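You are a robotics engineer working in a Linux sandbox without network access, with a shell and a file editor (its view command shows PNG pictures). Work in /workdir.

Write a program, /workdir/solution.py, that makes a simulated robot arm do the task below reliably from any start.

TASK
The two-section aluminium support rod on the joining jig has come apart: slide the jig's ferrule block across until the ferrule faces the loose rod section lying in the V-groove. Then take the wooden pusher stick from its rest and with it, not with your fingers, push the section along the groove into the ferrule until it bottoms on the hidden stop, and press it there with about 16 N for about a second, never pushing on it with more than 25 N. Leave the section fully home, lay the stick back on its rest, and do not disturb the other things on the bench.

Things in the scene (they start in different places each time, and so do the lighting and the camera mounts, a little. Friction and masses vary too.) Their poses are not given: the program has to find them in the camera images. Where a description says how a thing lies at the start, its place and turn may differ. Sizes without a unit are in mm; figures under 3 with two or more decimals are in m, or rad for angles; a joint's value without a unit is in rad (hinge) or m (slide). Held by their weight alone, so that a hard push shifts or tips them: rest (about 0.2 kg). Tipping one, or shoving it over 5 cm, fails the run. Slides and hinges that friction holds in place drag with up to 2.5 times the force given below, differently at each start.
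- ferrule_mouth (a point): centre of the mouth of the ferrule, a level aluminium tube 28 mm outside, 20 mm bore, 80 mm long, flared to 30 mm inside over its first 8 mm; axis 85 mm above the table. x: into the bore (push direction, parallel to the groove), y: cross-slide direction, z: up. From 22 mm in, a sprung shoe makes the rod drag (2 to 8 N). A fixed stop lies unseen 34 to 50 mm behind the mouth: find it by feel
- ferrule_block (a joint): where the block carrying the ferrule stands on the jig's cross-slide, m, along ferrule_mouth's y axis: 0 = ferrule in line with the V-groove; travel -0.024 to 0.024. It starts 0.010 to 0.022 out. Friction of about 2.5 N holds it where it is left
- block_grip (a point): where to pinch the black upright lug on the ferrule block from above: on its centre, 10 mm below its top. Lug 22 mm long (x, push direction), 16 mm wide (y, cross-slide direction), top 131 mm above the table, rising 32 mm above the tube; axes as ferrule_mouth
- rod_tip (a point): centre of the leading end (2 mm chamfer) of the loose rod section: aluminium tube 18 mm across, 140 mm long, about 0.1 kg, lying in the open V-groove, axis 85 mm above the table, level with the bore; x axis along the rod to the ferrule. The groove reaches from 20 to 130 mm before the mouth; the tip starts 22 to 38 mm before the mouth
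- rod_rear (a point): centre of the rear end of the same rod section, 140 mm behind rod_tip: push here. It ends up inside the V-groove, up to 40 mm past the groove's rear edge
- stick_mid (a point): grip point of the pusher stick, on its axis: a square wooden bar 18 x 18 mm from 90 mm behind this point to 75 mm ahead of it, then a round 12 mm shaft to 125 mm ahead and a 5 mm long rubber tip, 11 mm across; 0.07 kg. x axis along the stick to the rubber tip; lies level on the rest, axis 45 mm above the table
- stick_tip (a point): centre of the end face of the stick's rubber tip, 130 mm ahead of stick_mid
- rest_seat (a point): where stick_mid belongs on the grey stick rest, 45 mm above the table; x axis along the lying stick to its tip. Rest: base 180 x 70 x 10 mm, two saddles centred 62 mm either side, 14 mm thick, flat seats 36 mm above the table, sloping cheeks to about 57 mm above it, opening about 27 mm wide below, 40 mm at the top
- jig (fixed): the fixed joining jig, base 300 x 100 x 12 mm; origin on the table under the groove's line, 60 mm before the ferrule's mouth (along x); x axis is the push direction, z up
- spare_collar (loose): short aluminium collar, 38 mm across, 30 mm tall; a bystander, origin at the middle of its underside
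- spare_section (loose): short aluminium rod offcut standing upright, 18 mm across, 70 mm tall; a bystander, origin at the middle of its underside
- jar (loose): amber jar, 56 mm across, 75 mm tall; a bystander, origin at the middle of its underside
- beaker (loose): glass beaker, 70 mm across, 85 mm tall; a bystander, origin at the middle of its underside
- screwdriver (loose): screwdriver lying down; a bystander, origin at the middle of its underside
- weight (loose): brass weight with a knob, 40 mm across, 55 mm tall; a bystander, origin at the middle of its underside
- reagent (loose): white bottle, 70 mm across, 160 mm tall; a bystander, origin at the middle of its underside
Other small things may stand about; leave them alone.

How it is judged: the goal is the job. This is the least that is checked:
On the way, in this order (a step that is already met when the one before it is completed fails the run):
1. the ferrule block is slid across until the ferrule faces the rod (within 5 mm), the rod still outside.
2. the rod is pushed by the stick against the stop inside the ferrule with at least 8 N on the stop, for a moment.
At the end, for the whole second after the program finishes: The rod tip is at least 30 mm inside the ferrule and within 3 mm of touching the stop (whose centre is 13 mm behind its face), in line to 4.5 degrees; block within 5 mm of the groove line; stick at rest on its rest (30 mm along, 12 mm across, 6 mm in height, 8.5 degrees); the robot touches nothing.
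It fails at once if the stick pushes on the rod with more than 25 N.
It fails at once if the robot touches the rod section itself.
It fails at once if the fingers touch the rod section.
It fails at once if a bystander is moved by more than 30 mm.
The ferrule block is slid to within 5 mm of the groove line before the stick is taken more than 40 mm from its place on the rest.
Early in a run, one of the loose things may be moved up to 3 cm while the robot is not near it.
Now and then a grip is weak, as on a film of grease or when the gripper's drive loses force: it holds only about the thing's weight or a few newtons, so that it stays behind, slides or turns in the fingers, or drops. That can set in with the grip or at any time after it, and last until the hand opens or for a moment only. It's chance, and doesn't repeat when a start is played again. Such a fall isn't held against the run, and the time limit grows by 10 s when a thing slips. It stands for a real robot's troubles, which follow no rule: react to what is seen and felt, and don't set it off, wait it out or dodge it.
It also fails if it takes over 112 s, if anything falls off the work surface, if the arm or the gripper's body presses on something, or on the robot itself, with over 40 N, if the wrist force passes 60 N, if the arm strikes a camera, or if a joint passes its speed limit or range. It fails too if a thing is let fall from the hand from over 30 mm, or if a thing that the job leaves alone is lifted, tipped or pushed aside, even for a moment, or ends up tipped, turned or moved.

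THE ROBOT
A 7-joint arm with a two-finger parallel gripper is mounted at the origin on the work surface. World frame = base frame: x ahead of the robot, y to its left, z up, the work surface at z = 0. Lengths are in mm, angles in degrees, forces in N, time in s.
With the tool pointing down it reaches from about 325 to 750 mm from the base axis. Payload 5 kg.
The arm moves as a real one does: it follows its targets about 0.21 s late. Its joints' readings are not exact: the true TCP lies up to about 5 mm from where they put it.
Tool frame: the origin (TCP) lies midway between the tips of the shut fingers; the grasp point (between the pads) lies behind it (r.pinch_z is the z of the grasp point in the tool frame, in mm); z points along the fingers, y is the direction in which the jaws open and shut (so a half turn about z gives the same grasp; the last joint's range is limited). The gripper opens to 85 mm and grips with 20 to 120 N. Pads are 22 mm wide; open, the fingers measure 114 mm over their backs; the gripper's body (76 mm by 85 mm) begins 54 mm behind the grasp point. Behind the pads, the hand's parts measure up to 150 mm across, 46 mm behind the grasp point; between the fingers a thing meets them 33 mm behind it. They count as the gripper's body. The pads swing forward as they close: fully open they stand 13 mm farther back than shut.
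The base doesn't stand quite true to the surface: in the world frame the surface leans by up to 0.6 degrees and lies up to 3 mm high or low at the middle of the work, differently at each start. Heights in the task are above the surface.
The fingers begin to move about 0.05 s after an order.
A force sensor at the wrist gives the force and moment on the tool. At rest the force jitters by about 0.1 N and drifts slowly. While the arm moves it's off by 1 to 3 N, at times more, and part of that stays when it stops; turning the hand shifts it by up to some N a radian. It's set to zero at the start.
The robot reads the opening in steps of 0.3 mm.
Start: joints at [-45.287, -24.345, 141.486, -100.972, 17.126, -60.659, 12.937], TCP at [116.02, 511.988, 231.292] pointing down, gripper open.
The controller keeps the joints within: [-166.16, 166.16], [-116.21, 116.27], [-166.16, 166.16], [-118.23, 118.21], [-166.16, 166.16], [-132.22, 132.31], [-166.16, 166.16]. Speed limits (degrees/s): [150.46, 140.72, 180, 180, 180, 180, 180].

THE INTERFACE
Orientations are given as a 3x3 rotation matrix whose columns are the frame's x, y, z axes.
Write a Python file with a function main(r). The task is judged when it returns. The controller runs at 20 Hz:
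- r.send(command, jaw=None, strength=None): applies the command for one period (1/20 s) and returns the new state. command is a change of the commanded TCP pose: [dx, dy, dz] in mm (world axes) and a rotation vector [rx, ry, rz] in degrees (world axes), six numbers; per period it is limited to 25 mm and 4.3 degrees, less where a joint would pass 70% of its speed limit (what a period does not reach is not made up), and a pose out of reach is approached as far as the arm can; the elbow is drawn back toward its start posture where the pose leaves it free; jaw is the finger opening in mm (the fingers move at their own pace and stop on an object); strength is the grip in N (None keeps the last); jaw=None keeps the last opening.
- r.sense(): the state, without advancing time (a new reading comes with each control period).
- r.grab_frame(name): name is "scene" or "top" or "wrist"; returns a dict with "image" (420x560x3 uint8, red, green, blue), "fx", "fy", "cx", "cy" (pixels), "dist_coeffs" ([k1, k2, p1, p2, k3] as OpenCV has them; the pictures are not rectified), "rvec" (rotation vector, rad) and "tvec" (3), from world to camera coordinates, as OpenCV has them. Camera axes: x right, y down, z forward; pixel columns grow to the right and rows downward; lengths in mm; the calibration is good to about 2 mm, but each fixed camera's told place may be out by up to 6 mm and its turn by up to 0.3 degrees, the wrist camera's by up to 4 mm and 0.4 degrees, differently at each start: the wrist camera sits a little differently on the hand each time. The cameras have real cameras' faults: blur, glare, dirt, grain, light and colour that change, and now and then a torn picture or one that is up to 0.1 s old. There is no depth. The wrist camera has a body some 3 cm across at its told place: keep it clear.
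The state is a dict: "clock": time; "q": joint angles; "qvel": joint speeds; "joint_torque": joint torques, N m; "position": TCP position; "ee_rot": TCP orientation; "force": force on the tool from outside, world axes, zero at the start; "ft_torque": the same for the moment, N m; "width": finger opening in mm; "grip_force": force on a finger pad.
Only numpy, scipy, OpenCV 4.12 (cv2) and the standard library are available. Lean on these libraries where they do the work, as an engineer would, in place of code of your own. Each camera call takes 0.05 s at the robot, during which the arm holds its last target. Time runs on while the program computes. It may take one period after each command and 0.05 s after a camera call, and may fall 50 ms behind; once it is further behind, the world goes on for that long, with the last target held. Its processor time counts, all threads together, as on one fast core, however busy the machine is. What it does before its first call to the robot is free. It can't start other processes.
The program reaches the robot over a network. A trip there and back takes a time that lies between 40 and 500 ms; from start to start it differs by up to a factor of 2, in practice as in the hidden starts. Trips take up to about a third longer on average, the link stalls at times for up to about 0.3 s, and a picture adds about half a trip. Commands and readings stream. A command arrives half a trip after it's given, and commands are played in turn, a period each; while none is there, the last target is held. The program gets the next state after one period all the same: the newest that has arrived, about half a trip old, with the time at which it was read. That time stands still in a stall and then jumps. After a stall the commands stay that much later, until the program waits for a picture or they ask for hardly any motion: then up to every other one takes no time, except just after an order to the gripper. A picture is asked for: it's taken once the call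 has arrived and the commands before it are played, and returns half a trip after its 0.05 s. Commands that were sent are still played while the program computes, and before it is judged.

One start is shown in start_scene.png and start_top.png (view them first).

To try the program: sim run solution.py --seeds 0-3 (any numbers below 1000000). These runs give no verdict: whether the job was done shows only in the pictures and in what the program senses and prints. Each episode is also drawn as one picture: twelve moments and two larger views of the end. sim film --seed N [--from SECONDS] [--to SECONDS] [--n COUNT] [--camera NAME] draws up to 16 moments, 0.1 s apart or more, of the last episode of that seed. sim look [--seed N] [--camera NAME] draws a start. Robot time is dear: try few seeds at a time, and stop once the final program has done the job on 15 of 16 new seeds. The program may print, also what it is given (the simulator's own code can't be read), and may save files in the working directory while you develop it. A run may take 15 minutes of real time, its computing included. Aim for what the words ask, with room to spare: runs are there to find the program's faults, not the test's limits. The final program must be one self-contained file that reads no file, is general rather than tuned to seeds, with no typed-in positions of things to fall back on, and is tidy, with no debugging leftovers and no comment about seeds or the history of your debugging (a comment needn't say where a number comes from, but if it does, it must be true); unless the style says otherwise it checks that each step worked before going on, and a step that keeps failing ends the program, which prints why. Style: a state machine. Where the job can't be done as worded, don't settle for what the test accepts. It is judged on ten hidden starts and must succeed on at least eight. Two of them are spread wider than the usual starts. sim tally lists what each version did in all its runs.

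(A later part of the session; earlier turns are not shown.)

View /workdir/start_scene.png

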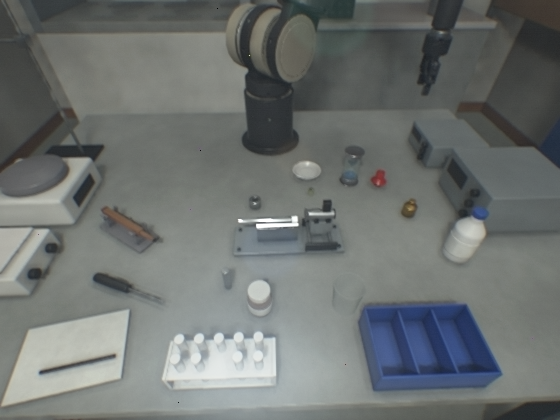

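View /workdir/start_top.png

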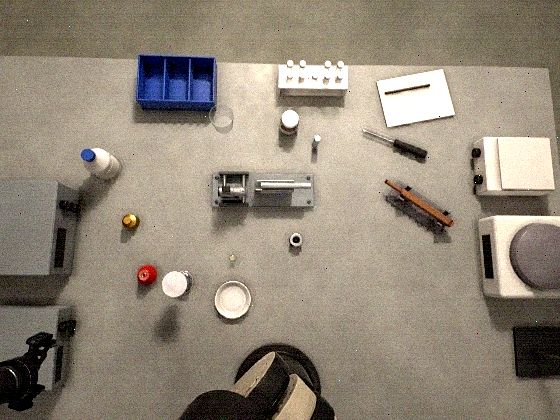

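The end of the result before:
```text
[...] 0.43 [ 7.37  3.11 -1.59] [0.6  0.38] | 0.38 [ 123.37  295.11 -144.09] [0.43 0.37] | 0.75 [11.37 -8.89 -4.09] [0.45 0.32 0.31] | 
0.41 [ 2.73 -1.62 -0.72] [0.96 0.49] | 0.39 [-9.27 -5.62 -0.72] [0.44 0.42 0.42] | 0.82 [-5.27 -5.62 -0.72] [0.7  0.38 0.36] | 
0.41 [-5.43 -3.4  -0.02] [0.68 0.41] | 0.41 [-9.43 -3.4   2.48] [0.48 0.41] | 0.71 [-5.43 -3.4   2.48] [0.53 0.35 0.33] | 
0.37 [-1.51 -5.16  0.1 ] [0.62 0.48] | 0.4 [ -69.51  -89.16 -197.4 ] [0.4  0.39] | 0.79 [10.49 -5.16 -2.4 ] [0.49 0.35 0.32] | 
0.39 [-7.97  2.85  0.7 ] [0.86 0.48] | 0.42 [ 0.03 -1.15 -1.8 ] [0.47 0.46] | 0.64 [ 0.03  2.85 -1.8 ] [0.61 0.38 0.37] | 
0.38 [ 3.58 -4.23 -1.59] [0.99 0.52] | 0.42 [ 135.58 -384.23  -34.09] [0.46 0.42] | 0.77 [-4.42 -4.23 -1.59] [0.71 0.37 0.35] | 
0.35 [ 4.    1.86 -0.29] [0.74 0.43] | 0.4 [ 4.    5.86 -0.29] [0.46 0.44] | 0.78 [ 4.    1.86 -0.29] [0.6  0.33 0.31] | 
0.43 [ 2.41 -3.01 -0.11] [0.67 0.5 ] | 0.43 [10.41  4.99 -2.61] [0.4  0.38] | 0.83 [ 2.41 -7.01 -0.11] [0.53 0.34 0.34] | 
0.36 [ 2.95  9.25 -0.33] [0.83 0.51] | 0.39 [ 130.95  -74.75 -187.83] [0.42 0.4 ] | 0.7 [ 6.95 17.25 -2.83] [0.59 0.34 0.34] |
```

```bash
cd /workdir; cat > solution.py <<'E'
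"""Rejoin the support rod: line up the ferrule, push the rod home with the stick, lay the stick back.

The fixed cameras say roughly where the jig and the stick are, the wrist camera measures them, and
the wrist force finds the hidden stop. Job holds the state machine. Units: mm, degrees, N, s.
"""
import cv2
import numpy as np
from scipy import ndimage
from scipy.optimize import differential_evolution, least_squares
from scipy.spatial import ConvexHull
from scipy.spatial.transform import Rotation

cv2.setNumThreads(1)

PERIOD = 0.05
UP = np.array([0.0, 0.0, 1.0])
REACH = (325.0, 750.0)

# The jig's frame: on the table under the lined-up ferrule's mouth, x the push direction.
SCREWS = np.array([(x, y, 14.5) for x in (-183.0, 93.0) for y in (-36.0, 36.0)])
LUG_X, LUG_TOP, LUG_HALF = 55.0, 131.0, (11.0, 8.0)
ROD_HEIGHT, ROD_LENGTH = 85.0, 140.0

# The stick's frame: at its grip point, x toward the rubber tip.
STICK_TIP, SEAT_HEIGHT = 130.0, 45.0
STICK_BAR = np.array([(x, y, z) for x in (-90.0, 75.0) for y in (-9, 9) for z in (-9, 9)])
STICK_SHAFT = np.array([(x, 6 * np.cos(a), 6 * np.sin(a))
                        for x in (70.0, 125.0) for a in np.radians(range(0, 360, 30))])


class Failure(Exception):
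    """The job cannot go on; the message says why."""


# ---------------------------------------------------------------- poses (4 x 4 matrices)

def pose(x=0.0, y=0.0, z=0.0, yaw=0.0, pitch=0.0, roll=0.0):
    frame = np.eye(4)
    frame[:3, :3] = Rotation.from_euler("ZYX", [yaw, pitch, roll], degrees=True).as_matrix()
    frame[:3, 3] = x, y, z
    return frame


def numbers(frame):
    """The inverse of pose(): x, y, z, yaw, pitch, roll."""
    return np.r_[frame[:3, 3], Rotation.from_matrix(frame[:3, :3]).as_euler("ZYX", degrees=True)]


def hand(x, y, z):
    """A hand that points down, with its camera toward +x."""
    return pose(x, y, z, roll=180.0)


def place(frame, points):
    return np.asarray(points, float) @ frame[:3, :3].T + frame[:3, 3]


def at_height(frame, z):
    return pose(z=z - frame[2, 3]) @ frame


def levelled(frame):
    return pose(*numbers(frame)[:4])


inv = np.linalg.inv


# ---------------------------------------------------------------- vision

class View:
    """One undistorted picture with its camera; shift corrects the camera's told place."""

    def __init__(self, frame, shift=0.0):
        self.K = np.array([[frame["fx"], 0, frame["cx"]], [0, frame["fy"], frame["cy"]], [0, 0, 1]])
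        self.R = cv2.Rodrigues(np.asarray(frame["rvec"], float))[0]
        self.eye = shift - self.R.T @ np.ravel(frame["tvec"])
        maps = cv2.initUndistortRectifyMap(self.K, np.asarray(frame["dist_coeffs"], float), None, self.K,
                                           frame["image"].shape[1::-1], cv2.CV_32FC1)
        colour = cv2.remap(frame["image"], *maps, cv2.INTER_LINEAR, borderMode=cv2.BORDER_REPLICATE)
        self.colour = cv2.GaussianBlur(colour.astype(np.float32), (0, 0), 0.8)
        self.last_row = len(colour) - 3

    def relief(self):
        """Brightness against the neighbourhood, in units of the local contrast."""
        grey = self.colour.mean(axis=2)
        detail = grey - cv2.GaussianBlur(grey, (0, 0), 12)
        return detail / np.sqrt(cv2.blur(detail ** 2, (81, 81)) + 36)

    def orange(self):
        """How much redder than blue each pixel is, with the bench taken as grey."""
        bench = np.median(self.colour[::8, ::8].reshape(-1, 3), axis=0) + 1
        red, blue = (self.colour[..., c] * (bench.mean() / bench[c]) for c in (0, 2))
        return np.maximum(red - blue, 0) / (red + blue + 30)

    def project(self, points):
        p = (points - self.eye) @ (self.K @ self.R).T
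        return p[..., :2] / np.maximum(p[..., 2:], 1.0)

    def sample(self, image, points):
        return cv2.remap(image, self.project(points).astype(np.float32), None, cv2.INTER_LINEAR)


def probes(start, end, count, step):
    """Pairs of points (high, low): the low ones lie in a row, each high one a step from its low one."""
    low = np.linspace(start, end, count)
    return np.stack([low + step, low], axis=1)


def edge_probes(start, end, count, outward):
    """Probes across the edge of a dark thing."""
    return probes(np.subtract(start, outward), np.subtract(end, outward), count, np.multiply(outward, 2))


def screw_probes(directions):
    ring = [(9 * np.cos(a), 9 * np.sin(a), 0) for a in np.linspace(0, 2 * np.pi, directions, endpoint=False)]
    return np.concatenate([probes(screw, screw, 1, step) for screw in SCREWS for step in ring])


def jig_probes():
    """Dark screws, rear edge and side plates; bright rod and rails."""
    rows = [screw_probes(6), probes((-198, -40, 14.5), (-198, 40, 14.5), 3, (7, 0, 0))]
    for side in (1, -1):
        rows += [probes((-150, y * side, 85), (-45, y * side, 85), 4, (0, -y * side, 0)) for y in (12, 26)]
        rows += [probes((8, 47 * side, 40), (74, 47 * side, 40), count, step)
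                 for count, step in ((5, (0, 12 * side, 0)), (3, (-100, -10 * side, 0)))]
        rows += [probes((x + 10 * side, -32, 40), (x + 10 * side, 32, 40), 2, (-10 * side, 0, 0))
                 for x in (13, 69)]
    return np.concatenate(rows)


def stick_probes(z):
    """Orange along the stick, not beside it or past its ends."""
    rows = [probes((-80, y, z), (115, y, z), 9, (0, -y, 0)) for y in (-24, 24)]
    return np.concatenate(rows + [probes((-106, 0, z), (-100, 0, z), 2, (22, 0, 0)),
                                  probes((135, 0, z), (141, 0, z), 2, (-22, 0, 0))])


def search(views, images, pairs, step=4.0, margin=56):
    """Try the probes at every place and heading in the arm's reach; return (score, pose), best first."""
    xs, ys = (np.arange(low - margin * step, REACH[1] + margin * step, step) for low in (200.0, -REACH[1]))
    x, y = np.meshgrid(xs, ys, indexing="ij")
    rows, cols = len(xs) - 2 * margin, len(ys) - 2 * margin
    points, yaws = pairs.reshape(-1, 3), np.arange(-180, 180, 2.5)
    layers = [{z: np.tanh(view.sample(image, np.dstack([x, y, np.full_like(x, z)]))) for z in set(points[:, 2])}
              for view, image in zip(views, images)]
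    score = np.zeros((len(yaws), rows, cols), np.float32)
    for total, yaw in zip(score, yaws):
        cells = np.rint(place(pose(yaw=yaw), points) / step).astype(int) + margin
        for layer in layers:
            cuts = [layer[z][i:i + rows, j:j + cols] for (i, j, _), z in zip(cells, points[:, 2])]
            total += cv2.dilate(sum(cuts[::2]) - sum(cuts[1::2]), np.ones((3, 3)))
    x, y = (a[margin:-margin, margin:-margin] for a in (x, y))
    best = score.max(axis=0) * (np.abs(np.hypot(x, y) - np.mean(REACH)) < np.ptp(REACH) / 2 + 30)
    found = []
    for _ in range(3):
        cell = np.unravel_index(best.argmax(), best.shape)
        yaw = yaws[score[(slice(None), *cell)].argmax()]
        found.append((best[cell] / len(pairs) / len(views), pose(x[cell], y[cell], 0, yaw)))
        best[np.hypot(x - x[cell], y - y[cell]) < 50] = 0
    return found


def fit_probes(view, image, pairs, frame, ranges):
    """Shift and turn the frame within +-ranges (x, y, z, yaw) for the most contrast on the probes.

    Returns the new frame and the contrast on each probe.
    """
    points = pairs.reshape(-1, 3)

    def contrast(trials):
        turns = Rotation.from_euler("z", trials[3][:, None], degrees=True).as_matrix()
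        values = view.sample(image, place(frame, points @ turns.transpose(0, 2, 1) + trials[:3].T[:, None]))
        return values[:, ::2] - values[:, 1::2]

    best = differential_evolution(lambda trials: -np.arcsinh(contrast(trials)).mean(axis=1),
                                  [(-r, r) for r in ranges], strategy="randtobest1bin", popsize=30, maxiter=70,
                                  tol=2e-4, seed=0, polish=False, vectorized=True, updating="deferred").x
    return frame @ pose(*best), contrast(best[:, None])[0]


def measure_mount(view, tool, opening):
    """The wrist camera's true place less its told place, in the tool frame, from the open fingertips."""
    rows = []
    for side in (1, -1):
        y = side * opening / 2
        rows.append(edge_probes((-7, y, -13), (8, y, -13), 10, (0, -0.6 * side, 0)))
        rows.append(edge_probes((11, y + side, -13), (11, y + 6 * side, -13), 5, (0.6, 0, 0)))
    seen, contrast = fit_probes(view, view.relief(), np.concatenate(rows), tool, (7, 7, 7, 0))
    return -(inv(tool) @ seen)[:3, 3], np.median(contrast)


def measure_jig(view, guess, ranges):
    """The jig's frame, and the contrast on its second faintest screw."""
    relief = view.relief()
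    rough, _ = fit_probes(view, relief, jig_probes(), guess, ranges)
    jig, contrast = fit_probes(view, cv2.GaussianBlur(relief, (0, 0), 1.5), screw_probes(12), rough, (5, 5, 8, 1.5))
    return jig, np.sort(np.quantile(contrast.reshape(len(SCREWS), -1), 0.25, axis=1))[1]


def measure_block(view, jig):
    """How far the block stands off the groove line, and the contrast round the top of its lug."""
    (dx, dy), rows = LUG_HALF, []
    for side in (1, -1):
        rows.append(edge_probes((2 - dx, side * dy, 0), (dx - 2, side * dy, 0), 8, (0, 1.2 * side, 0)))
        rows.append(edge_probes((side * dx, 2 - dy, 0), (side * dx, dy - 2, 0), 6, (1.2 * side, 0, 0)))
    lug, contrast = fit_probes(view, view.relief(), np.concatenate(rows), jig @ pose(LUG_X, 0, LUG_TOP), (3, 27, 0, 0))
    return (inv(jig) @ lug)[:3, 3], np.median(contrast)


class StickOutline:
    """The orange patch in one view near where the stick is expected."""

    def __init__(self, view, guess, reach):
        self.view = view
        orange = view.orange()
        ends = place(guess, [(-90, 0, 0), (125, 0, 0)])
        scale = view.K[0, 0] / np.linalg.norm(guess[:3, 3] - view.eye)
        near = np.zeros(orange.shape, np.uint8)
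        cv2.line(near, *view.project(ends).astype(int).tolist(), 1, int(2 * reach * scale))
        self.valid = np.zeros(orange.shape, bool)
        self.valid[3:view.last_row, 3:-3] = True
        values = np.sort(orange[(near > 0) & self.valid])
        typical = values[-min(int(500 * scale ** 2), len(values))] if len(values) else 0.0
        mask = (orange > max(0.45 * typical, 0.04)).astype(np.uint8)
        kernel = np.ones((2 * int(1 + scale) + 1,) * 2)
        mask = cv2.morphologyEx(cv2.morphologyEx(mask, cv2.MORPH_OPEN, kernel), cv2.MORPH_CLOSE, kernel)
        self.mask = ndimage.binary_fill_holes(mask) & (near > 0) & self.valid
        rim = self.mask & ~ndimage.binary_erosion(self.mask) & ndimage.binary_erosion(self.valid & (near > 0))
        self.rim = np.argwhere(rim)[:, ::-1].astype(float)

    def distances(self, stick, shift, bloom):
        """Signed distance of each rim pixel from the outline that the stick would have."""
        sides = [ConvexHull(self.view.project(place(stick, part)) + shift, qhull_options="QJ").equations
                 for part in (STICK_BAR, STICK_SHAFT)]
        return np.min([(self.rim @ s[:, :2].T + s[:, 2]).max(axis=1) for s in sides], axis=0) - bloom

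    def overlap(self, stick, shift):
        drawn = np.zeros(self.mask.shape, np.uint8)
        for part in (STICK_BAR, STICK_SHAFT):
            corners = np.rint(self.view.project(place(stick, part)) + shift).astype(np.int32)
            cv2.fillConvexPoly(drawn, cv2.convexHull(corners), 1)
        drawn = (drawn > 0) & self.valid
        return (drawn & self.mask).sum() / max((drawn | self.mask).sum(), 1)


def fit_stick(close, far, guess, spread, start=np.zeros(6)):
    """Fit the stick to its outlines in the wrist view and, if given, the scene view.

    spread is how far each of x, y, z, yaw, pitch, roll may plausibly differ from the guess. The scene
    camera's picture may shift as a whole, so that its calibration matters little.
    Returns the pose and how well it covers the patch in each view (0 to 1).
    """
    outlines = [o for o in (close, far) if o is not None and len(o.rim) > 20]
    if close not in outlines:
        return guess, [0.0]
    spread = np.r_[spread, 3.0, 3.0, 1.0, 1.0]

    def model(v):
        return guess @ pose(*v[:6]), ((0.0, v[8]), (v[6:8], v[9]))

    def residuals(v, tolerance):
        stick, extras = model(v)
        errors = [o.distances(stick, *extra) / tolerance for o, extra in zip(outlines, extras)]
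        robust = [np.sign(e) * np.sqrt(np.log1p(e ** 2) * 80 / len(e)) * tolerance for e in errors]
        return np.concatenate(robust + [0.5 * v / spread])

    v = np.r_[start, np.zeros(4)]
    for tolerance in (10.0, 1.5):
        v = least_squares(residuals, v, x_scale=spread, args=(tolerance,), ftol=1e-4, max_nfev=20).x
    stick, extras = model(v)
    return stick, [o.overlap(stick, extra[0]) for o, extra in zip(outlines, extras)]
E
cat > t3.py <<'E'
from solution import *
import pickle,glob,time
np.set_printoptions(precision=2,suppress=True,linewidth=200)
def tool(s):
    T=np.eye(4);T[:3,:3]=s['ee_rot'];T[:3,3]=s['position'];return T
M=[]
for f in sorted(glob.glob('d/fix_*')):
    o=pickle.load(open(f,'rb')); t=time.time(); m,c=measure_mount(View(o['wrist']),tool(o['s']),o['s']['width']); M.append(m); t1=time.time()
    vs=[View(o[k]) for k in('top','scene')]
    r=search(vs,[5*v.orange() for v in vs],stick_probes(45))
    print(m,round(c,2),round(t1-t,2),numbers(r[0][1])[:4],np.array([x[0] for x in r]),round(time.time()-t1,2))
print(np.mean(M,0),np.std(M,0))
o,_=pickle.load(open('d/ex2.pkl','rb'))
for i in (1,2):
    m,c=measure_mount(View(o[i][1]),tool(o[i][2]),o[i][2]['width']); v=View(o[i][1],o[i][2]['ee_rot']@m)
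    t=time.time();j,c=measure_jig(v,pose(490,110,0,80),(25,25,6,6)); print(m,numbers(j),c,measure_block(v,j),time.time()-t)
for i in (9,10,11):
    v=View(o[i][1],o[i][2]['ee_rot']@m);g=pose(415,-365,45,20);t=time.time()
    s,q=fit_stick(StickOutline(v,g,45),None,g,(30,30,5,10,.4,.4));print(numbers(s),q,time.time()-t)
E
python3 t3.py
```

```text
[3.21 2.61 1.07] 3.26 0.12 [ 468.  -198.     0.    52.5] [0.77 0.66 0.53] 0.49
[ 4.65 -0.7  -0.14] 2.52 0.1 [ 444.  -370.     0.  -132.5] [0.79 0.7  0.53] 0.47
[ 1.47 -0.24  2.14] 2.74 0.09 [ 548. -258.    0.   45.] [0.82 0.75 0.55] 0.46
[ 0.75 -0.06 -2.54] 2.99 0.11 [ 488.  -358.     0.    52.5] [0.76 0.72 0.52] 0.45
[-1.17 -1.04 -1.14] 2.92 0.12 [ 460.  -246.     0.  -117.5] [0.77 0.67 0.5 ] 0.45
[ 1.77 -1.3   3.19] 2.9 0.11 [ 384.  -370.     0.  -117.5] [0.77 0.69 0.52] 0.47
[1.78 1.02 1.45] 3.18 0.13 [ 444.  -222.     0.    37.5] [0.8  0.78 0.54] 0.47
[2.75 1.31 1.11] 1.9 0.09 [ 388. -266.    0.   25.] [0.72 0.67 0.46] 0.44
[ 1.79 -1.64  1.42] 3.01 0.08 [ 572. -414.    0. -125.] [0.66 0.57 0.44] 0.49
[ 4.03  2.48 -1.48] 3.15 0.14 [ 504. -382.    0.   50.] [0.81 0.77 0.53] 0.44
[ 4.78 -1.2  -0.51] 3.1 0.11 [ 428. -426.    0. -150.] [0.65 0.55 0.47] 0.48
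[0.38 0.13 2.74] 2.21 0.1 [ 584. -302.    0. -150.] [0.81 0.7  0.54] 0.45
[ 1.84 -2.19  2.18] 2.73 0.11 [ 496.  -318.     0.    37.5] [0.81 0.78 0.56] 0.43
[ 3.44 -1.01  1.14] 2.48 0.08 [ 464. -358.    0.   50.] [0.73 0.73 0.51] 0.44
[1.12 3.48 2.86] 2.64 0.12 [ 488. -402.    0.   60.] [0.75 0.66 0.54] 0.5
[3.76 0.54 2.51] 2.83 0.11 [ 444.  -302.     0.    47.5] [0.75 0.67 0.51] 0.47
[2.27 0.14 1.  ] [1.59 1.6  1.65]
[ 3.58 -1.14  1.79] [484.3  105.88  -4.53  76.33   0.     0.  ] 2.713407 (array([ 55.01,  20.92, 131.  ]), np.float32(1.2798419)) 0.25016164779663086
[ 3.91 -1.34  1.36] [484.27 105.38  -3.67  76.36   0.     0.  ] 3.383304 (array([ 55.43,  20.71, 131.  ]), np.float32(1.953331)) 0.2440474033355713
[ 416.01 -373.59   39.1    18.77   -0.17   -0.11] [np.float64(0.9182192112267118)] 0.08922553062438965
[ 415.56 -373.72   40.39   18.82   -0.35    0.03] [np.float64(0.9109955005624297)] 0.11878037452697754
[ 417.89 -372.41   45.95   18.69   -0.52    0.13] [np.float64(0.919500346981263)] 0.10198187828063965
```

```bash
cd /workdir; cat >> solution.py <<'E'


# ---------------------------------------------------------------- the arm

class Arm:
    """Streams straight moves to the robot and keeps track of the commanded pose."""

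    def __init__(self, robot):
        self.robot = robot
        self.state = robot.sense()
        self.target = self.tool
        self.mount_error = np.zeros(3)

    @property
    def tool(self):
        frame = np.eye(4)
        frame[:3, :3], frame[:3, 3] = self.state["ee_rot"], self.state["position"]
        return frame

    @property
    def force(self):
        return np.asarray(self.state["force"], float)

    def step(self, target, **gripper):
        shift, spin = self.gap(self.target, target)
        self.state = self.robot.send(np.r_[shift, spin], **gripper)
        self.target = target

    @staticmethod
    def gap(start, end):
        return end[:3, 3] - start[:3, 3], Rotation.from_matrix(end[:3, :3] @ start[:3, :3].T).as_rotvec(degrees=True)

    def wait(self, seconds):
        """Hold the target; return the mean force meanwhile."""
        forces = []
        for _ in range(round(seconds / PERIOD)):
            self.step(self.target)
            forces.append(self.force)
        return np.mean(forces, axis=0)

    def glide(self, goal, speed=250.0, stop=None):
        """Send a smooth straight move that peaks at the speed. Returns False if stop() cut it short."""
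        start = self.target
        shift, spin = self.gap(start, goal)
        length = np.linalg.norm(shift)
        seconds = max(1.5 * length / speed, 1.5 * np.linalg.norm(spin) / 60, np.sqrt(length / 150), PERIOD)
        for u in np.linspace(0, 1, int(seconds / PERIOD) + 2)[1:]:
            part = u * u * (3 - 2 * u)
            target = np.eye(4)
            target[:3, :3] = Rotation.from_rotvec(part * spin, degrees=True).as_matrix() @ start[:3, :3]
            target[:3, 3] = start[:3, 3] + part * shift
            self.step(target)
            if stop and stop():
                return False
        return True

    def settle(self):
        """Wait for the arm to stand at its target. If it comes to rest elsewhere, that is the new target."""
        begun = self.state["clock"]
        while True:
            self.step(self.target)
            shift, spin = self.gap(self.tool, self.target)
            waited, still = self.state["clock"] - begun, np.abs(self.state["qvel"]).max() < 1.0
            if np.linalg.norm(shift) < 1.2 and np.linalg.norm(spin) < 0.3 and (still or waited > 1.5):
                return True
            if waited > (1.5 if still else 3.0):
                self.target = self.tool
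                return False

    def move(self, goal, speed=250.0):
        for _ in range(3):
            self.glide(goal, speed)
            if self.settle():
                return
        raise Failure(f"the arm cannot reach {np.round(numbers(goal)[:4])}")

    def jaws(self, opening, strength):
        """Order the fingers and wait until they have arrived or stopped on something."""
        before, begun, widths = self.state["width"], self.state["clock"], {}
        self.step(self.target, jaw=opening, strength=strength)
        while self.state["clock"] - begun < 2.5:
            self.step(self.target)
            widths[self.state["clock"]] = self.state["width"]
            last = list(widths.values())[-4:]
            if len(last) == 4 and np.ptp(last) < 0.4 and (abs(last[-1] - before) > 2 or abs(last[-1] - opening) < 2):
                break
        return self.state["width"]

    def look(self, camera):
        shift = self.tool[:3, :3] @ self.mount_error if camera == "wrist" else 0.0
        return View(self.robot.grab_frame(camera), shift)
E
cat > rec.py <<'E'
import pickle,glob,os
class Rec:
    def __init__(s,r): s.r=r;s.pinch_z=r.pinch_z;s.states=[];s.frames=[];s.cmds=[]
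    def sense(s): return s.r.sense()
    def send(s,c,jaw=None,strength=None):
        st=s.r.send(c,jaw=jaw,strength=strength);s.states.append(st);s.cmds.append((c,jaw,strength));return st
    def grab_frame(s,n):
        f=s.r.grab_frame(n);s.frames.append((n,f,s.r.sense()));return f
    def save(s,extra=None):
        name='d/run_%d.pkl'%int(open('/workdir/seed').read());pickle.dump((s.frames,s.states,s.cmds,extra),open(name,'wb'))
E
cat > ex4.py <<'E'
import sys; sys.path.insert(0,'/workdir')
from solution import *
from rec import Rec
np.set_printoptions(precision=2,suppress=True,linewidth=200)
def main(r):
    r=Rec(r)
    try: go(r)
    finally: r.save()
def go(r):
    a=Arm(r); P=lambda *x:print(round(a.state['clock'],1),*x)
    vs=[a.look('top'),a.look('scene')]
    jig=search(vs,[v.relief() for v in vs],jig_probes())[0][1]
    stick=search(vs,[5*v.orange() for v in vs],stick_probes(45))[0][1]@pose(z=45)
    if abs(numbers(stick)[3]-45)>90: stick=stick@pose(35,0,0,180)
    m,c=measure_mount(a.look('wrist'),a.tool,a.state['width']);a.mount_error=m-(2.3,0,1);P('mount',a.mount_error)
    a.move(jig@hand(15,-12,250)); jig,c=measure_jig(v:=a.look('wrist'),jig,(25,25,6,6)); b,c2=measure_block(v,jig);P(numbers(jig),c,b,c2,a.state['q'])
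    def touch(T,z):
        a.move(T@pose(z=-7)); f0=a.wait(.3); L=[]
        for i in range(200):
            a.step(a.target@pose(z=.1)); L.append((a.tool[2,3]-z,(a.force-f0)[2]))
            if L[-1][1]>4: break
        a.glide(T@pose(z=-20)); L=np.array(L); P('touch',L[L[:,1]>1.0].T)
    a.step(a.target,jaw=0,strength=30)
    touch(jig@hand(55,b[1],131),jig[2,3]+131)
    a.jaws(45,40); a.move(jig@hand(55,b[1],113),100); P(a.jaws(0,40),a.force)
    a.move(jig@hand(55,0,113),25);P(a.force,a.state['grip_force']); a.jaws(45,40)
    a.glide(jig@hand(55,0,160));a.move(jig@hand(15,-12,250)); jig,c=measure_jig(v:=a.look('wrist'),jig,(5,5,5,2)); b,c2=measure_block(v,jig);P(numbers(jig),c,b,c2)
    a.move(stick@hand(26,-12,145)); v=a.look('wrist');sc=a.look('scene')
    s2,q=fit_stick(StickOutline(v,stick,45),StickOutline(sc,stick,45),stick,(30,30,20,10,20,.4));P(numbers(s2),q)
    stick,q=fit_stick(StickOutline(v,stick,45),None,stick,(30,30,5,10,.4,.4));P(numbers(stick),q,a.state['q']);stick=levelled(stick)
    a.step(a.target,jaw=0,strength=30)
    touch(stick@hand(0,0,9),stick[2,3]+9)
    a.jaws(45,40); grip=hand(0,0,-10); a.move(stick@grip,80); P(a.jaws(0,60),a.force,a.state['q'])
    def held():
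        v=a.look('wrist');sc=a.look('scene');g=a.tool@inv(grip); v.last_row=int(v.project(place(g,[20,0,9]))[1])
        s,q=fit_stick(StickOutline(v,g,30),StickOutline(sc,g,30),g,(30,1,10,.5,20,.5));P('held',numbers(inv(g)@s),np.array(q),a.state['width'],a.state['grip_force'])
    held()
    a.move(at_height(stick,110)@grip);held()
    at=lambda d,z=87:jig@pose(d-270,0,z)@grip
    a.glide(at(-50,110));a.move(at(-50));held();P(a.state['q']);f0=a.wait(.3)
    a.move(at(20),40);held();P((a.wait(.3)-f0)@jig[:3,:3])
    for i in range(500):
        a.step(a.target@pose(.06 if i>100 else .1)); f=(a.force-f0)@jig[:3,:3]
        if i%6==0 or f[0]<-9:P((inv(jig)@a.target)[0,3]+270,(inv(jig)@a.tool)[0,3]+270,f)
        if f[0]<-12:break
    for i in range(12):
        f=(a.wait(.2)-f0)@jig[:3,:3];P((inv(jig)@a.target)[0,3]+270,(inv(jig)@a.tool)[0,3]+270,f)
    held();a.move(at(-10),80);P((a.wait(.3)-f0)@jig[:3,:3])
    a.glide(at(-10,110));a.glide(at_height(stick,110)@grip);a.move(pose(z=1)@stick@grip,80);P(a.force);a.jaws(45,40);a.move(stick@hand(26,-12,145));a.look('wrist')
E
echo 0 > seed; sim run ex4.py --seeds 0
```

```text
seed 0: stopped at 12.66 s: the force at the wrist passed 60 N (12.66 s, 0.82 s of it while the program computed)
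  peaks (forces smoothed over 0.04 s; joint_speed as a share of its limit): {'wrist_N': 60.34, 'joint_speed': 0.55}
  printed:
    0.0 mount [ 1.57 -1.25  0.39]
    9.1 [483.07 102.31  -3.63  76.56   0.     0.  ] 2.572216 [ 55.16  20.5  131.  ] 1.3442583 [-107.33  -16.95  143.42 -104.6    11.36  -62.09  -45.55]
seed 0 drawn, picture: /workdir/pics/film_19_0.png
1 run
```

```bash
cd /workdir; cat > pl.py <<'E'
import pickle,sys,numpy as np
np.set_printoptions(precision=2,suppress=True,linewidth=200)
fr,st,cm,ex=pickle.load(open(f'd/run_{sys.argv[1]}.pkl','rb'))
a,b,k=float(sys.argv[2]),float(sys.argv[3]),int(sys.argv[4])
for s,c in list(zip(st,cm))[::k]:
    if a<=s['clock']<=b: print(round(s['clock'],2),s['position'],s['force'],round(s['width'],1),round(s['grip_force'],1),round(np.abs(s['qvel']).max(),1),np.array(c[0][:3]),c[1])
E
python3 pl.py 0 0 9 6; python3 pl.py 0 10 13 1
```

```text
1.7 [116.04 511.75 231.05] [ 0.08 -0.06 -0.04] 85.5 0.0 0.1 [ 0.26 -0.27  0.01] None
1.99 [116.03 511.73 231.04] [0.04 0.1  0.02] 85.5 0.0 0.2 [ 3.03 -3.24  0.15] None
2.3 [123.93 503.61 231.1 ] [-0.51  0.94  0.13] 85.5 0.0 8.9 [ 5.23 -5.61  0.26] None
2.58 [142.48 483.88 232.94] [-0.32  0.4   0.1 ] 85.5 0.0 15.0 [ 6.88 -7.37  0.35] None
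2.89 [176.4  447.99 234.82] [-0.22 -0.44  0.26] 85.5 0.0 20.7 [ 7.96 -8.52  0.4 ] None
3.19 [216.9  404.92 237.06] [ 0.42 -0.82  0.3 ] 85.5 0.0 26.8 [ 8.47 -9.08  0.43] None
3.49 [260.3  359.38 239.14] [ 0.07  0.82 -0.69] 85.5 0.0 73.0 [ 8.42 -9.03  0.43] None
3.8 [315.21 301.33 241.28] [ 0.16 -0.23  0.44] 85.5 0.0 33.1 [ 7.81 -8.37  0.4 ] None
4.08 [359.94 253.11 243.87] [ 0.33 -0.34  0.56] 85.5 0.0 37.7 [ 6.64 -7.11  0.34] None
4.4 [408.64 200.65 246.35] [-0.79  0.38 -0.14] 85.5 0.0 39.3 [ 4.9  -5.25  0.25] None
4.68 [444.37 161.58 247.87] [-0.41 -1.12  0.32] 85.5 0.0 32.5 [ 2.6  -2.79  0.13] None
4.98 [471.68 131.21 248.91] [ 0.47 -0.27  0.15] 85.5 0.0 19.8 [0. 0. 0.] None
5.29 [484.64 117.26 249.37] [ 0.08 -0.25 -0.11] 85.5 0.0 5.4 [0. 0. 0.] None
5.59 [486.27 116.14 249.96] [-0.37  0.14 -0.15] 85.5 0.0 1.9 [0. 0. 0.] None
5.9 [486.35 116.02 249.56] [-0.13  0.1  -0.18] 85.5 0.0 1.6 [0. 0. 0.] None
6.19 [486.49 116.01 249.72] [-0.11  0.15 -0.45] 85.5 0.0 1.6 [0. 0. 0.] None
6.5 [486.36 115.89 249.64] [-0.17  0.26 -0.22] 85.5 0.0 1.6 [0. 0. 0.] None
6.78 [486.38 115.87 249.55] [-0.19  0.32 -0.16] 85.5 0.0 1.5 [0. 0. 0.] None
7.1 [486.39 115.85 249.51] [-0.17  0.37 -0.19] 85.5 0.0 1.5 [0. 0. 0.] None
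7.4 [486.39 115.86 249.51] [-0.15  0.23 -0.18] 85.5 0.0 1.2 [0. 0. 0.] None
7.69 [486.4  115.86 249.51] [ 0.02  0.38 -0.21] 85.5 0.0 1.2 [0. 0. 0.] None
7.99 [486.39 115.86 249.51] [-0.11  0.22 -0.22] 85.5 0.0 1.2 [0. 0. 0.] None
8.28 [486.4  115.85 249.51] [-0.14  0.29 -0.25] 85.5 0.0 1.1 [0. 0. 0.] None
8.59 [489.75 112.32 249.7 ] [-0.05  0.12 -0.43] 85.5 0.0 4.1 [0. 0. 0.] None
8.9 [491.05 109.36 249.81] [-0.24  0.13 -0.22] 85.5 0.0 1.2 [0. 0. 0.] None
10.04 [491.04 110.93 249.24] [-0.43  0.28  0.18] 58.9 0.0 5.5 [-1.13  3.81 -8.72] None
10.09 [491.18 111.7  247.63] [0.2  0.1  0.66] 51.5 0.0 8.8 [-1.17  3.94 -9.02] None
10.15 [490.82 113.19 244.21] [0.22 0.43 0.24] 42.6 0.0 12.7 [-1.19  3.98 -9.12] None
10.2 [490.18 115.23 239.88] [-0.41  0.08 -0.01] 34.9 0.0 16.2 [-1.17  3.94 -9.02] None
10.25 [489.33 117.94 234.33] [-0.93  0.12  0.39] 26.9 0.0 19.2 [-1.13  3.81 -8.72] None
10.3 [488.3  121.15 227.79] [ 0.09 -0.41  0.71] 18.9 0.0 21.7 [-1.07  3.59 -8.21] None
10.33 [487.58 123.45 222.98] [ 0.31 -0.21 -0.2 ] 13.4 0.0 23.1 [-0.98  3.28 -7.5 ] None
10.4 [486.1  128.3  212.49] [-0.41  0.59  0.46] 3.4 0.0 25.4 [-0.86  2.88 -6.59] None
10.43 [485.31 130.78 206.92] [0.27 0.31 0.13] 0.3 0.0 26.1 [-0.71  2.39 -5.48] None
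10.5 [483.73 135.69 195.4 ] [-0.01 -0.28  0.79] 0.0 0.0 26.7 [-0.54  1.82 -4.16] None
10.53 [482.92 138.09 189.54] [ 0.22 -0.28  0.44] 0.0 0.0 26.4 [-0.34  1.16 -2.65] None
10.6 [481.33 142.79 177.95] [ 0.32 -0.34  0.01] 0.0 0.0 25.3 [-0.12  0.41 -0.93] None
10.64 [480.34 145.59 170.92] [ 0.43 -1.23 -0.07] 0.0 0.0 24.0 [0. 0. 0.] None
10.7 [479.01 149.17 161.62] [ 0.66 -0.19  0.72] 0.0 0.0 21.7 [0. 0. 0.] None
10.73 [478.28 150.99 156.7 ] [ 0.16 -0.29 -0.27] 0.0 0.0 20.0 [0. 0. 0.] None
10.8 [476.97 154.1  148.03] [-0.78 -0.56 -0.25] 0.0 0.0 15.9 [0. 0. 0.] None
10.85 [476.2  155.86 142.86] [-0.54 -0.05 -0.87] 0.0 0.0 12.2 [0. 0. 0.] None
10.89 [475.76 156.91 139.64] [ 0.1   0.03 -0.57] 0.0 0.0 9.1 [0. 0. 0.] None
10.95 [475.54 157.97 136.87] [ 0.19 -0.   -0.88] 0.0 0.0 5.8 [0. 0. 0.] None
11.0 [475.66 158.69 135.82] [ 0.02 -0.26 -0.05] 0.0 0.4 3.5 [0. 0. 0.] None
11.03 [475.68 158.82 135.64] [-2.58 -9.59 16.27] 0.0 8.3 1.2 [0. 0. 0.] None
11.08 [475.66 158.88 135.66] [ -2.04 -14.18  13.99] 0.0 7.3 1.2 [0. 0. 0.] None
11.14 [475.75 159.43 135.72] [-1.9  -7.27  7.75] -0.0 3.9 2.4 [0. 0. 0.] None
11.2 [475.91 160.17 135.72] [-1.61 -6.3   6.76] -0.0 3.6 1.2 [0. 0. 0.] None
11.25 [475.93 160.24 135.72] [-1.87 -6.58  6.77] -0.0 3.6 1.0 [0. 0. 0.] None
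11.28 [475.94 160.23 135.72] [-2.6  -6.07  6.38] -0.0 3.4 1.1 [0. 0. 0.] None
11.35 [475.96 160.21 135.7 ] [-3.79 -4.53  9.4 ] -0.0 4.9 1.0 [0. 0. 0.] None
11.38 [475.97 160.2  135.69] [-4.04 -4.32 11.23] -0.0 5.8 1.0 [0. 0. 0.] None
11.44 [475.96 160.18 135.66] [-4.37 -3.96 15.28] -0.0 7.9 0.8 [0. 0. 0.] None
11.49 [475.98 160.19 135.65] [-4.81 -4.27 16.68] -0.0 8.5 1.0 [0. 0. 0.] None
11.54 [475.98 160.18 135.64] [-5.21 -4.72 17.09] -0.0 8.8 0.9 [0. 0. 0.] None
11.57 [475.97 160.2  135.64] [-5.52 -4.94 17.37] -0.0 8.9 0.9 [0. 0. 0.] None
11.65 [475.99 160.19 135.63] [-6.09 -5.03 18.44] -0.0 9.4 0.8 [0. 0. 0.] None
11.7 [475.99 160.19 135.63] [-6.47 -5.18 19.04] -0.0 9.8 0.8 [0. 0. 0.] None
11.74 [476.   160.19 135.63] [-6.74 -5.2  19.75] -0.0 10.1 0.8 [0. 0. 0.] None
11.78 [476.   160.19 135.62] [-6.89 -5.25 20.27] -0.0 10.3 0.8 [0. 0. 0.] None
11.84 [476.02 160.19 135.62] [-7.52 -5.43 20.83] -0.0 10.7 0.8 [0. 0. 0.] None
11.9 [476.02 160.19 135.61] [-7.79 -5.48 21.48] -0.0 11.0 0.8 [0. 0. 0.] None
11.94 [476.02 160.19 135.61] [-7.81 -5.37 21.81] -0.0 11.1 0.8 [0. 0. 0.] None
12.0 [476.03 160.18 135.6 ] [-7.8  -5.39 22.25] -0.0 11.3 0.8 [0. 0. 0.] None
12.05 [476.05 160.19 135.6 ] [-7.89 -5.35 22.52] -0.0 11.5 0.8 [0. 0. 0.] None
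12.1 [476.06 160.17 135.6 ] [-7.8  -5.36 22.8 ] -0.0 11.7 0.7 [0. 0. 0.] None
12.14 [476.08 160.18 135.6 ] [-7.74 -5.27 23.2 ] -0.0 11.8 0.8 [0. 0. 0.] None
12.2 [476.08 160.16 135.59] [-7.68 -5.24 23.62] -0.0 12.0 0.6 [-0.08  0.2  -0.61] None
12.24 [476.09 160.17 135.6 ] [-7.74 -5.18 23.75] -0.0 12.1 0.8 [-0.08  0.2  -0.61] None
12.3 [476.1  160.17 135.6 ] [-7.83 -5.06 24.04] -0.0 12.3 0.7 [0. 0. 0.] None
12.35 [476.1  160.17 135.59] [-7.67 -5.09 24.33] -0.0 12.4 0.6 [0. 0. 0.] None
12.4 [476.11 160.15 135.59] [-7.29 -4.51 24.63] -0.0 12.5 0.6 [0. 0. 0.] None
12.45 [476.11 160.15 135.58] [-7.47 -4.6  26.09] -0.0 13.2 0.6 [0. 0. 0.] None
12.5 [476.13 160.15 135.54] [-7.56 -4.38 33.78] -0.0 17.0 0.7 [0. 0. 0.] None
12.55 [476.22 160.17 135.48] [-8.03 -6.23 44.05] 0.0 22.1 0.9 [0. 0. 0.] None
```

View /workdir/pics/film_19_0.png

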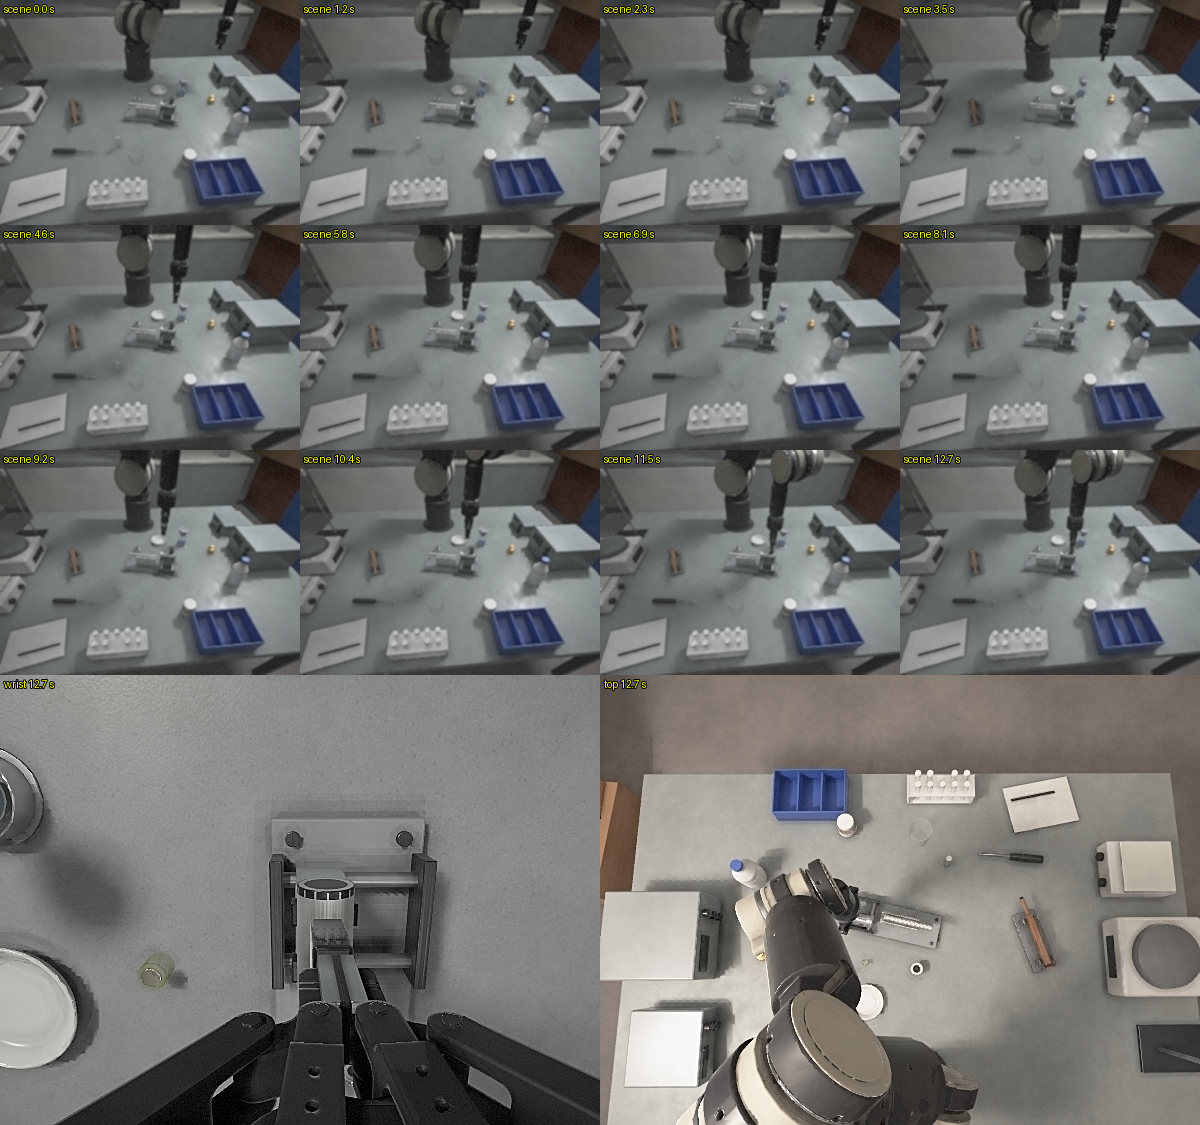

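```bash
cd /workdir; python3 - <<'E'
s=open('solution.py').read()
s=s.replace("(-183.0, 93.0)","(-181.0, 91.0)")
a=s.index("    def settle");b=s.index("    def move")
s=s[:a]+'''    def settle(self):
        """Wait for the arm to stand at its target. If it comes to rest elsewhere, that is the new target."""
        begun, places = self.state["clock"], {}
        while True:
            self.step(self.target)
            places[self.state["clock"]] = self.state["position"]
            last, waited = list(places.values())[-4:], self.state["clock"] - begun
            if (len(last) == 4 and np.ptp(last, axis=0).max() < 0.3) or waited > 3.0:
                shift, spin = self.gap(self.tool, self.target)
                if np.linalg.norm(shift) < 1.2 and np.linalg.norm(spin) < 0.3:
                    return True
                if waited > 1.3:
                    self.target = self.tool
                    return False

'''+s[b:]
s=s.replace("(3, 27, 0, 0)","(4, 27, 0, 0)")
open('solution.py','w').write(s)
s=open('ex4.py').read()
s=s.replace("a.move(T@pose(z=-7))","a.move(T@pose(z=-9),150)").replace("pose(z=.1)","pose(z=.08)").replace("L[-1][1]>4","L[-1][1]>2").replace("L[:,1]>1.0","L[:,1]>.7").replace("a.glide(T@pose(z=-20))","a.step(a.target@pose(z=-2));a.glide(T@pose(z=-20))").replace(".06 if i>100 else .1",".05 if i>100 else .1").replace("f[0]<-12","f[0]<-11")
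open('ex4.py','w').write(s)
E
echo 1 > seed; sim run ex4.py --seeds 1
```

```text
seed 1: ran (79.17 s, 1.66 s of it while the program computed)
  peaks (forces smoothed over 0.04 s; joint_speed as a share of its limit): {'wrist_N': 38.3, 'joint_speed': 0.26}
  printed:
    0.0 mount [0.9  2.63 0.07]
    5.9 [550.78 194.06  -1.   102.09   0.     0.  ] 1.9125432 [ 54.93  14.2  131.  ] 0.79722095 [-111.26  -31.95  147.94  -84.42   17.58  -68.67  -68.3 ]
    13.6 touch [[2.35]
     [3.83]]
    16.4 15.158000000000001 [-0.27  0.54 23.4 ]
    17.8 [-3.7   0.56 16.31] 43.82618308067322
    20.8 [551.71 193.32  -2.37 102.21   0.     0.  ] 1.2705173 [ 55.58   0.02 131.  ] 0.86696976
    24.7 [ 473.87 -202.77   45.81   53.49    0.74    0.13] [np.float64(0.9260993144959037), np.float64(0.7593984962406015)]
    24.7 [ 473.77 -202.9    46.51   53.5     0.07    0.11] [np.float64(0.9293132328308208)] [-143.49  -30.4   139.81 -102.95   23.46  -55.23  -65.98]
    34.7 touch [[-0.01]
     [ 6.77]]
    37.6 16.874 [-8.05  3.59 37.32] [-155.93  -43.89  155.89 -109.08   30.91  -33.54  -73.83]
    37.6 held [-1.37  0.92  7.67 -0.31  2.11  0.88] [0.91 0.44] 16.874 60.458534359931946
    40.2 held [-1.57  0.47 -1.01 -0.36  2.09  0.71] [0.93 0.41] 16.588 58.54132533073425
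    43.4 held [-1.24  0.78 -2.78 -0.19 -0.12  0.78] [0.94 0.63] 16.588 58.53076100349426
    43.4 [-154.08  -49.19  159.97  -83.23   19.55  -50.94 -102.28]
    47.5 held [-1.15  0.39 -2.45 -0.32 -0.27  0.27] [0.94 0.59] 16.588 58.52696478366852
    48.5 [-0.18 -0.01  0.21]
    48.5 20.10000000000005 20.073220483572385 [-0.11 -0.02  0.28]
    48.8 20.700000000000074 20.080894260768844 [-0.07  0.08  0.19]
    49.1 21.300000000000068 20.59614095594219 [-0.65 -0.15  0.43]
    49.4 21.900000000000063 21.215698778139313 [-0.81 -0.24  0.26]
    49.7 22.500000000000085 21.77792402499395 [-0.86 -0.05  0.33]
    50.0 23.10000000000008 22.33479154938101 [-0.95  0.07  0.51]
    50.3 23.700000000000074 22.884039268391547 [-1.42  0.51  0.85]
    50.6 24.300000000000097 23.484059578122896 [-2.02  0.63  1.33]
    50.9 24.90000000000009 24.062191306869863 [-2.39  0.73  1.35]
    51.2 25.500000000000114 24.7491032033802 [-2.29  1.11  0.99]
    51.5 26.100000000000108 25.350926420513872 [-2.56  1.14  0.93]
    51.8 26.70000000000013 25.97914925835161 [-2.44  1.27  1.12]
    52.1 27.300000000000125 26.521653484849452 [-2.59  1.35  0.94]
    52.4 27.90000000000012 27.1602129017422 [-2.83  1.08  0.91]
    52.7 28.500000000000142 27.9415480541885 [-0.98  0.62  0.44]
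    53.0 29.100000000000136 28.377143104069773 [-0.95  0.48  0.56]
    53.3 29.70000000000013 28.978766388164757 [-1.01  0.42  0.73]
    53.6 30.20000000000016 29.581810569276797 [-0.97  0.57  0.56]
    53.9 30.50000000000017 30.140686855152353 [-1.17  0.65  0.65]
    54.2 30.800000000000153 30.44583507536757 [-1.08  0.78  0.71]
    54.5 31.100000000000165 30.761215612686044 [-1.17  0.71  0.45]
    54.8 31.400000000000176 31.06198131821546 [-1.29  0.62  0.4 ]
    55.1 31.70000000000016 31.369315967127875 [-0.98  0.56  0.5 ]
    55.4 32.00000000000017 31.65511615341353 [-0.97  0.53  0.43]
    55.7 32.30000000000018 31.972029782737962 [-0.94  0.53  0.34]
    56.0 32.60000000000019 32.26399166345371 [-0.88  0.66  0.4 ]
    56.3 32.900000000000176 32.57606163202166 [-0.75  0.52  0.44]
    56.6 33.20000000000019 32.861103995083425 [-0.93  0.45  0.34]
    56.9 33.5000000000002 33.151545184282384 [-0.83  0.53  0.54]
    57.2 33.80000000000018 33.465540125121095 [-0.67  0.61  0.26]
    57.5 34.10000000000019 33.74537676741451 [-0.67  0.52  0.42]
    57.8 34.400000000000205 34.0566770230717 [-0.61  0.34  0.56]
    58.1 34.70000000000019 34.370171495159724 [-0.71  0.47  0.66]
    58.4 35.0000000000002 34.67499207856696 [-0.73  0.46  0.48]
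    58.7 35.30000000000021 34.9614765153444 [-0.8   0.28  0.58]
    59.0 35.60000000000022 35.261598298210714 [-0.86  0.45  0.32]
    59.3 35.90000000000023 35.564686008807286 [-0.81  0.49  0.36]
    59.6 36.200000000000216 35.85224358663268 [-0.82  0.24  0.33]
    59.9 36.50000000000023 36.14306483271233 [-0.99  0.27  0.3 ]
    60.2 36.80000000000024 36.447050100778796 [-1.02  0.62  0.12]
    60.5 37.10000000000022 36.7455750288033 [-1.14  0.63  0.21]
    60.8 37.40000000000023 37.06380924088299 [-1.05  0.62  0.33]
    61.1 37.700000000000244 37.36606507042916 [-1.02  0.73  0.25]
    61.4 38.00000000000023 37.67351340589616 [-1.1   0.71  0.22]
    61.7 38.30000000000024 37.957121598849625 [-1.09  0.7   0.27]
    62.0 38.60000000000025 38.25659955438286 [-1.13  0.56  0.39]
    62.3 38.90000000000023 38.557251295344116 [-1.08  0.52  0.34]
    62.6 39.200000000000244 38.87018047128751 [-1.01  0.4   0.27]
    62.9 39.500000000000256 39.168272577483265 [-1.14  0.4   0.18]
    63.2 39.80000000000024 39.46909632021371 [-1.2   0.11  0.11]
    63.5 40.10000000000025 39.7736775154772 [-1.3   0.14 -0.05]
    63.8 40.40000000000026 40.03824795422102 [-1.2   0.06  0.1 ]
    64.1 40.70000000000027 40.370953613410194 [-1.23  0.02  0.14]
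    64.4 41.000000000000284 40.630253650499554 [-1.99  0.24  0.27]
    64.7 41.30000000000027 40.72368442142374 [-4.25  0.08  0.38]
    65.0 41.60000000000028 40.82711561003984 [-6.86  0.08  0.44]
    65.3 41.90000000000029 40.872458540924754 [-8.64 -0.09  0.34]
    65.4 41.95000000000027 40.881371661834265 [-9.03 -0.04  0.3 ]
    65.4 42.000000000000284 40.88817186163104 [-9.36  0.07  0.38]
    65.5 42.05000000000027 40.89467700168197 [-9.58  0.05  0.28]
    65.5 42.10000000000028 40.90221735995729 [-9.8   0.03  0.31]
    65.6 42.15000000000026 40.91158352240538 [-10.22  -0.05   0.41]
    65.6 42.20000000000027 40.91791132770558 [-10.4   -0.03   0.39]
    65.7 42.250000000000284 40.93173287879824 [-10.72  -0.08   0.33]
    65.7 42.300000000000296 40.93198465999333 [-10.98  -0.06   0.4 ]
    65.8 42.35000000000028 40.927233181692344 [-11.25   0.12   0.45]
    66.0 42.35000000000028 40.96827938080688 [-12.23   0.11   0.38]
    66.2 42.35000000000028 41.01045134968854 [-13.44   0.07   0.31]
    66.4 42.35000000000028 40.993893164686966 [-13.59   0.06   0.37]
    66.6 42.35000000000028 41.00536421686385 [-13.54   0.08   0.35]
    66.8 42.35000000000028 41.004682016034565 [-13.46   0.13   0.35]
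    67.0 42.35000000000028 41.01668307591112 [-13.4    0.12   0.31]
    67.2 42.35000000000028 41.01257141264492 [-13.37   0.13   0.34]
    67.4 42.35000000000028 41.02714108466185 [-13.32   0.14   0.34]
    67.6 42.35000000000028 41.029907794515395 [-13.17   0.15   0.33]
    67.8 42.35000000000028 41.002171544509395 [-13.14   0.22   0.3 ]
    68.0 42.35000000000028 41.02656528521405 [-13.08   0.12   0.32]
    68.2 42.35000000000028 41.010077571943526 [-12.99   0.16   0.29]
    68.2 held [-1.12 -0.09 -6.95 -0.22  0.2  -0.22] [0.98 0.55] 16.588 58.55686962604523
    70.8 [0.11 0.05 0.02]
    74.3 [-0.53 -0.19 -0.45]
seed 1 drawn, picture: /workdir/pics/film_20_1.png
1 run
```

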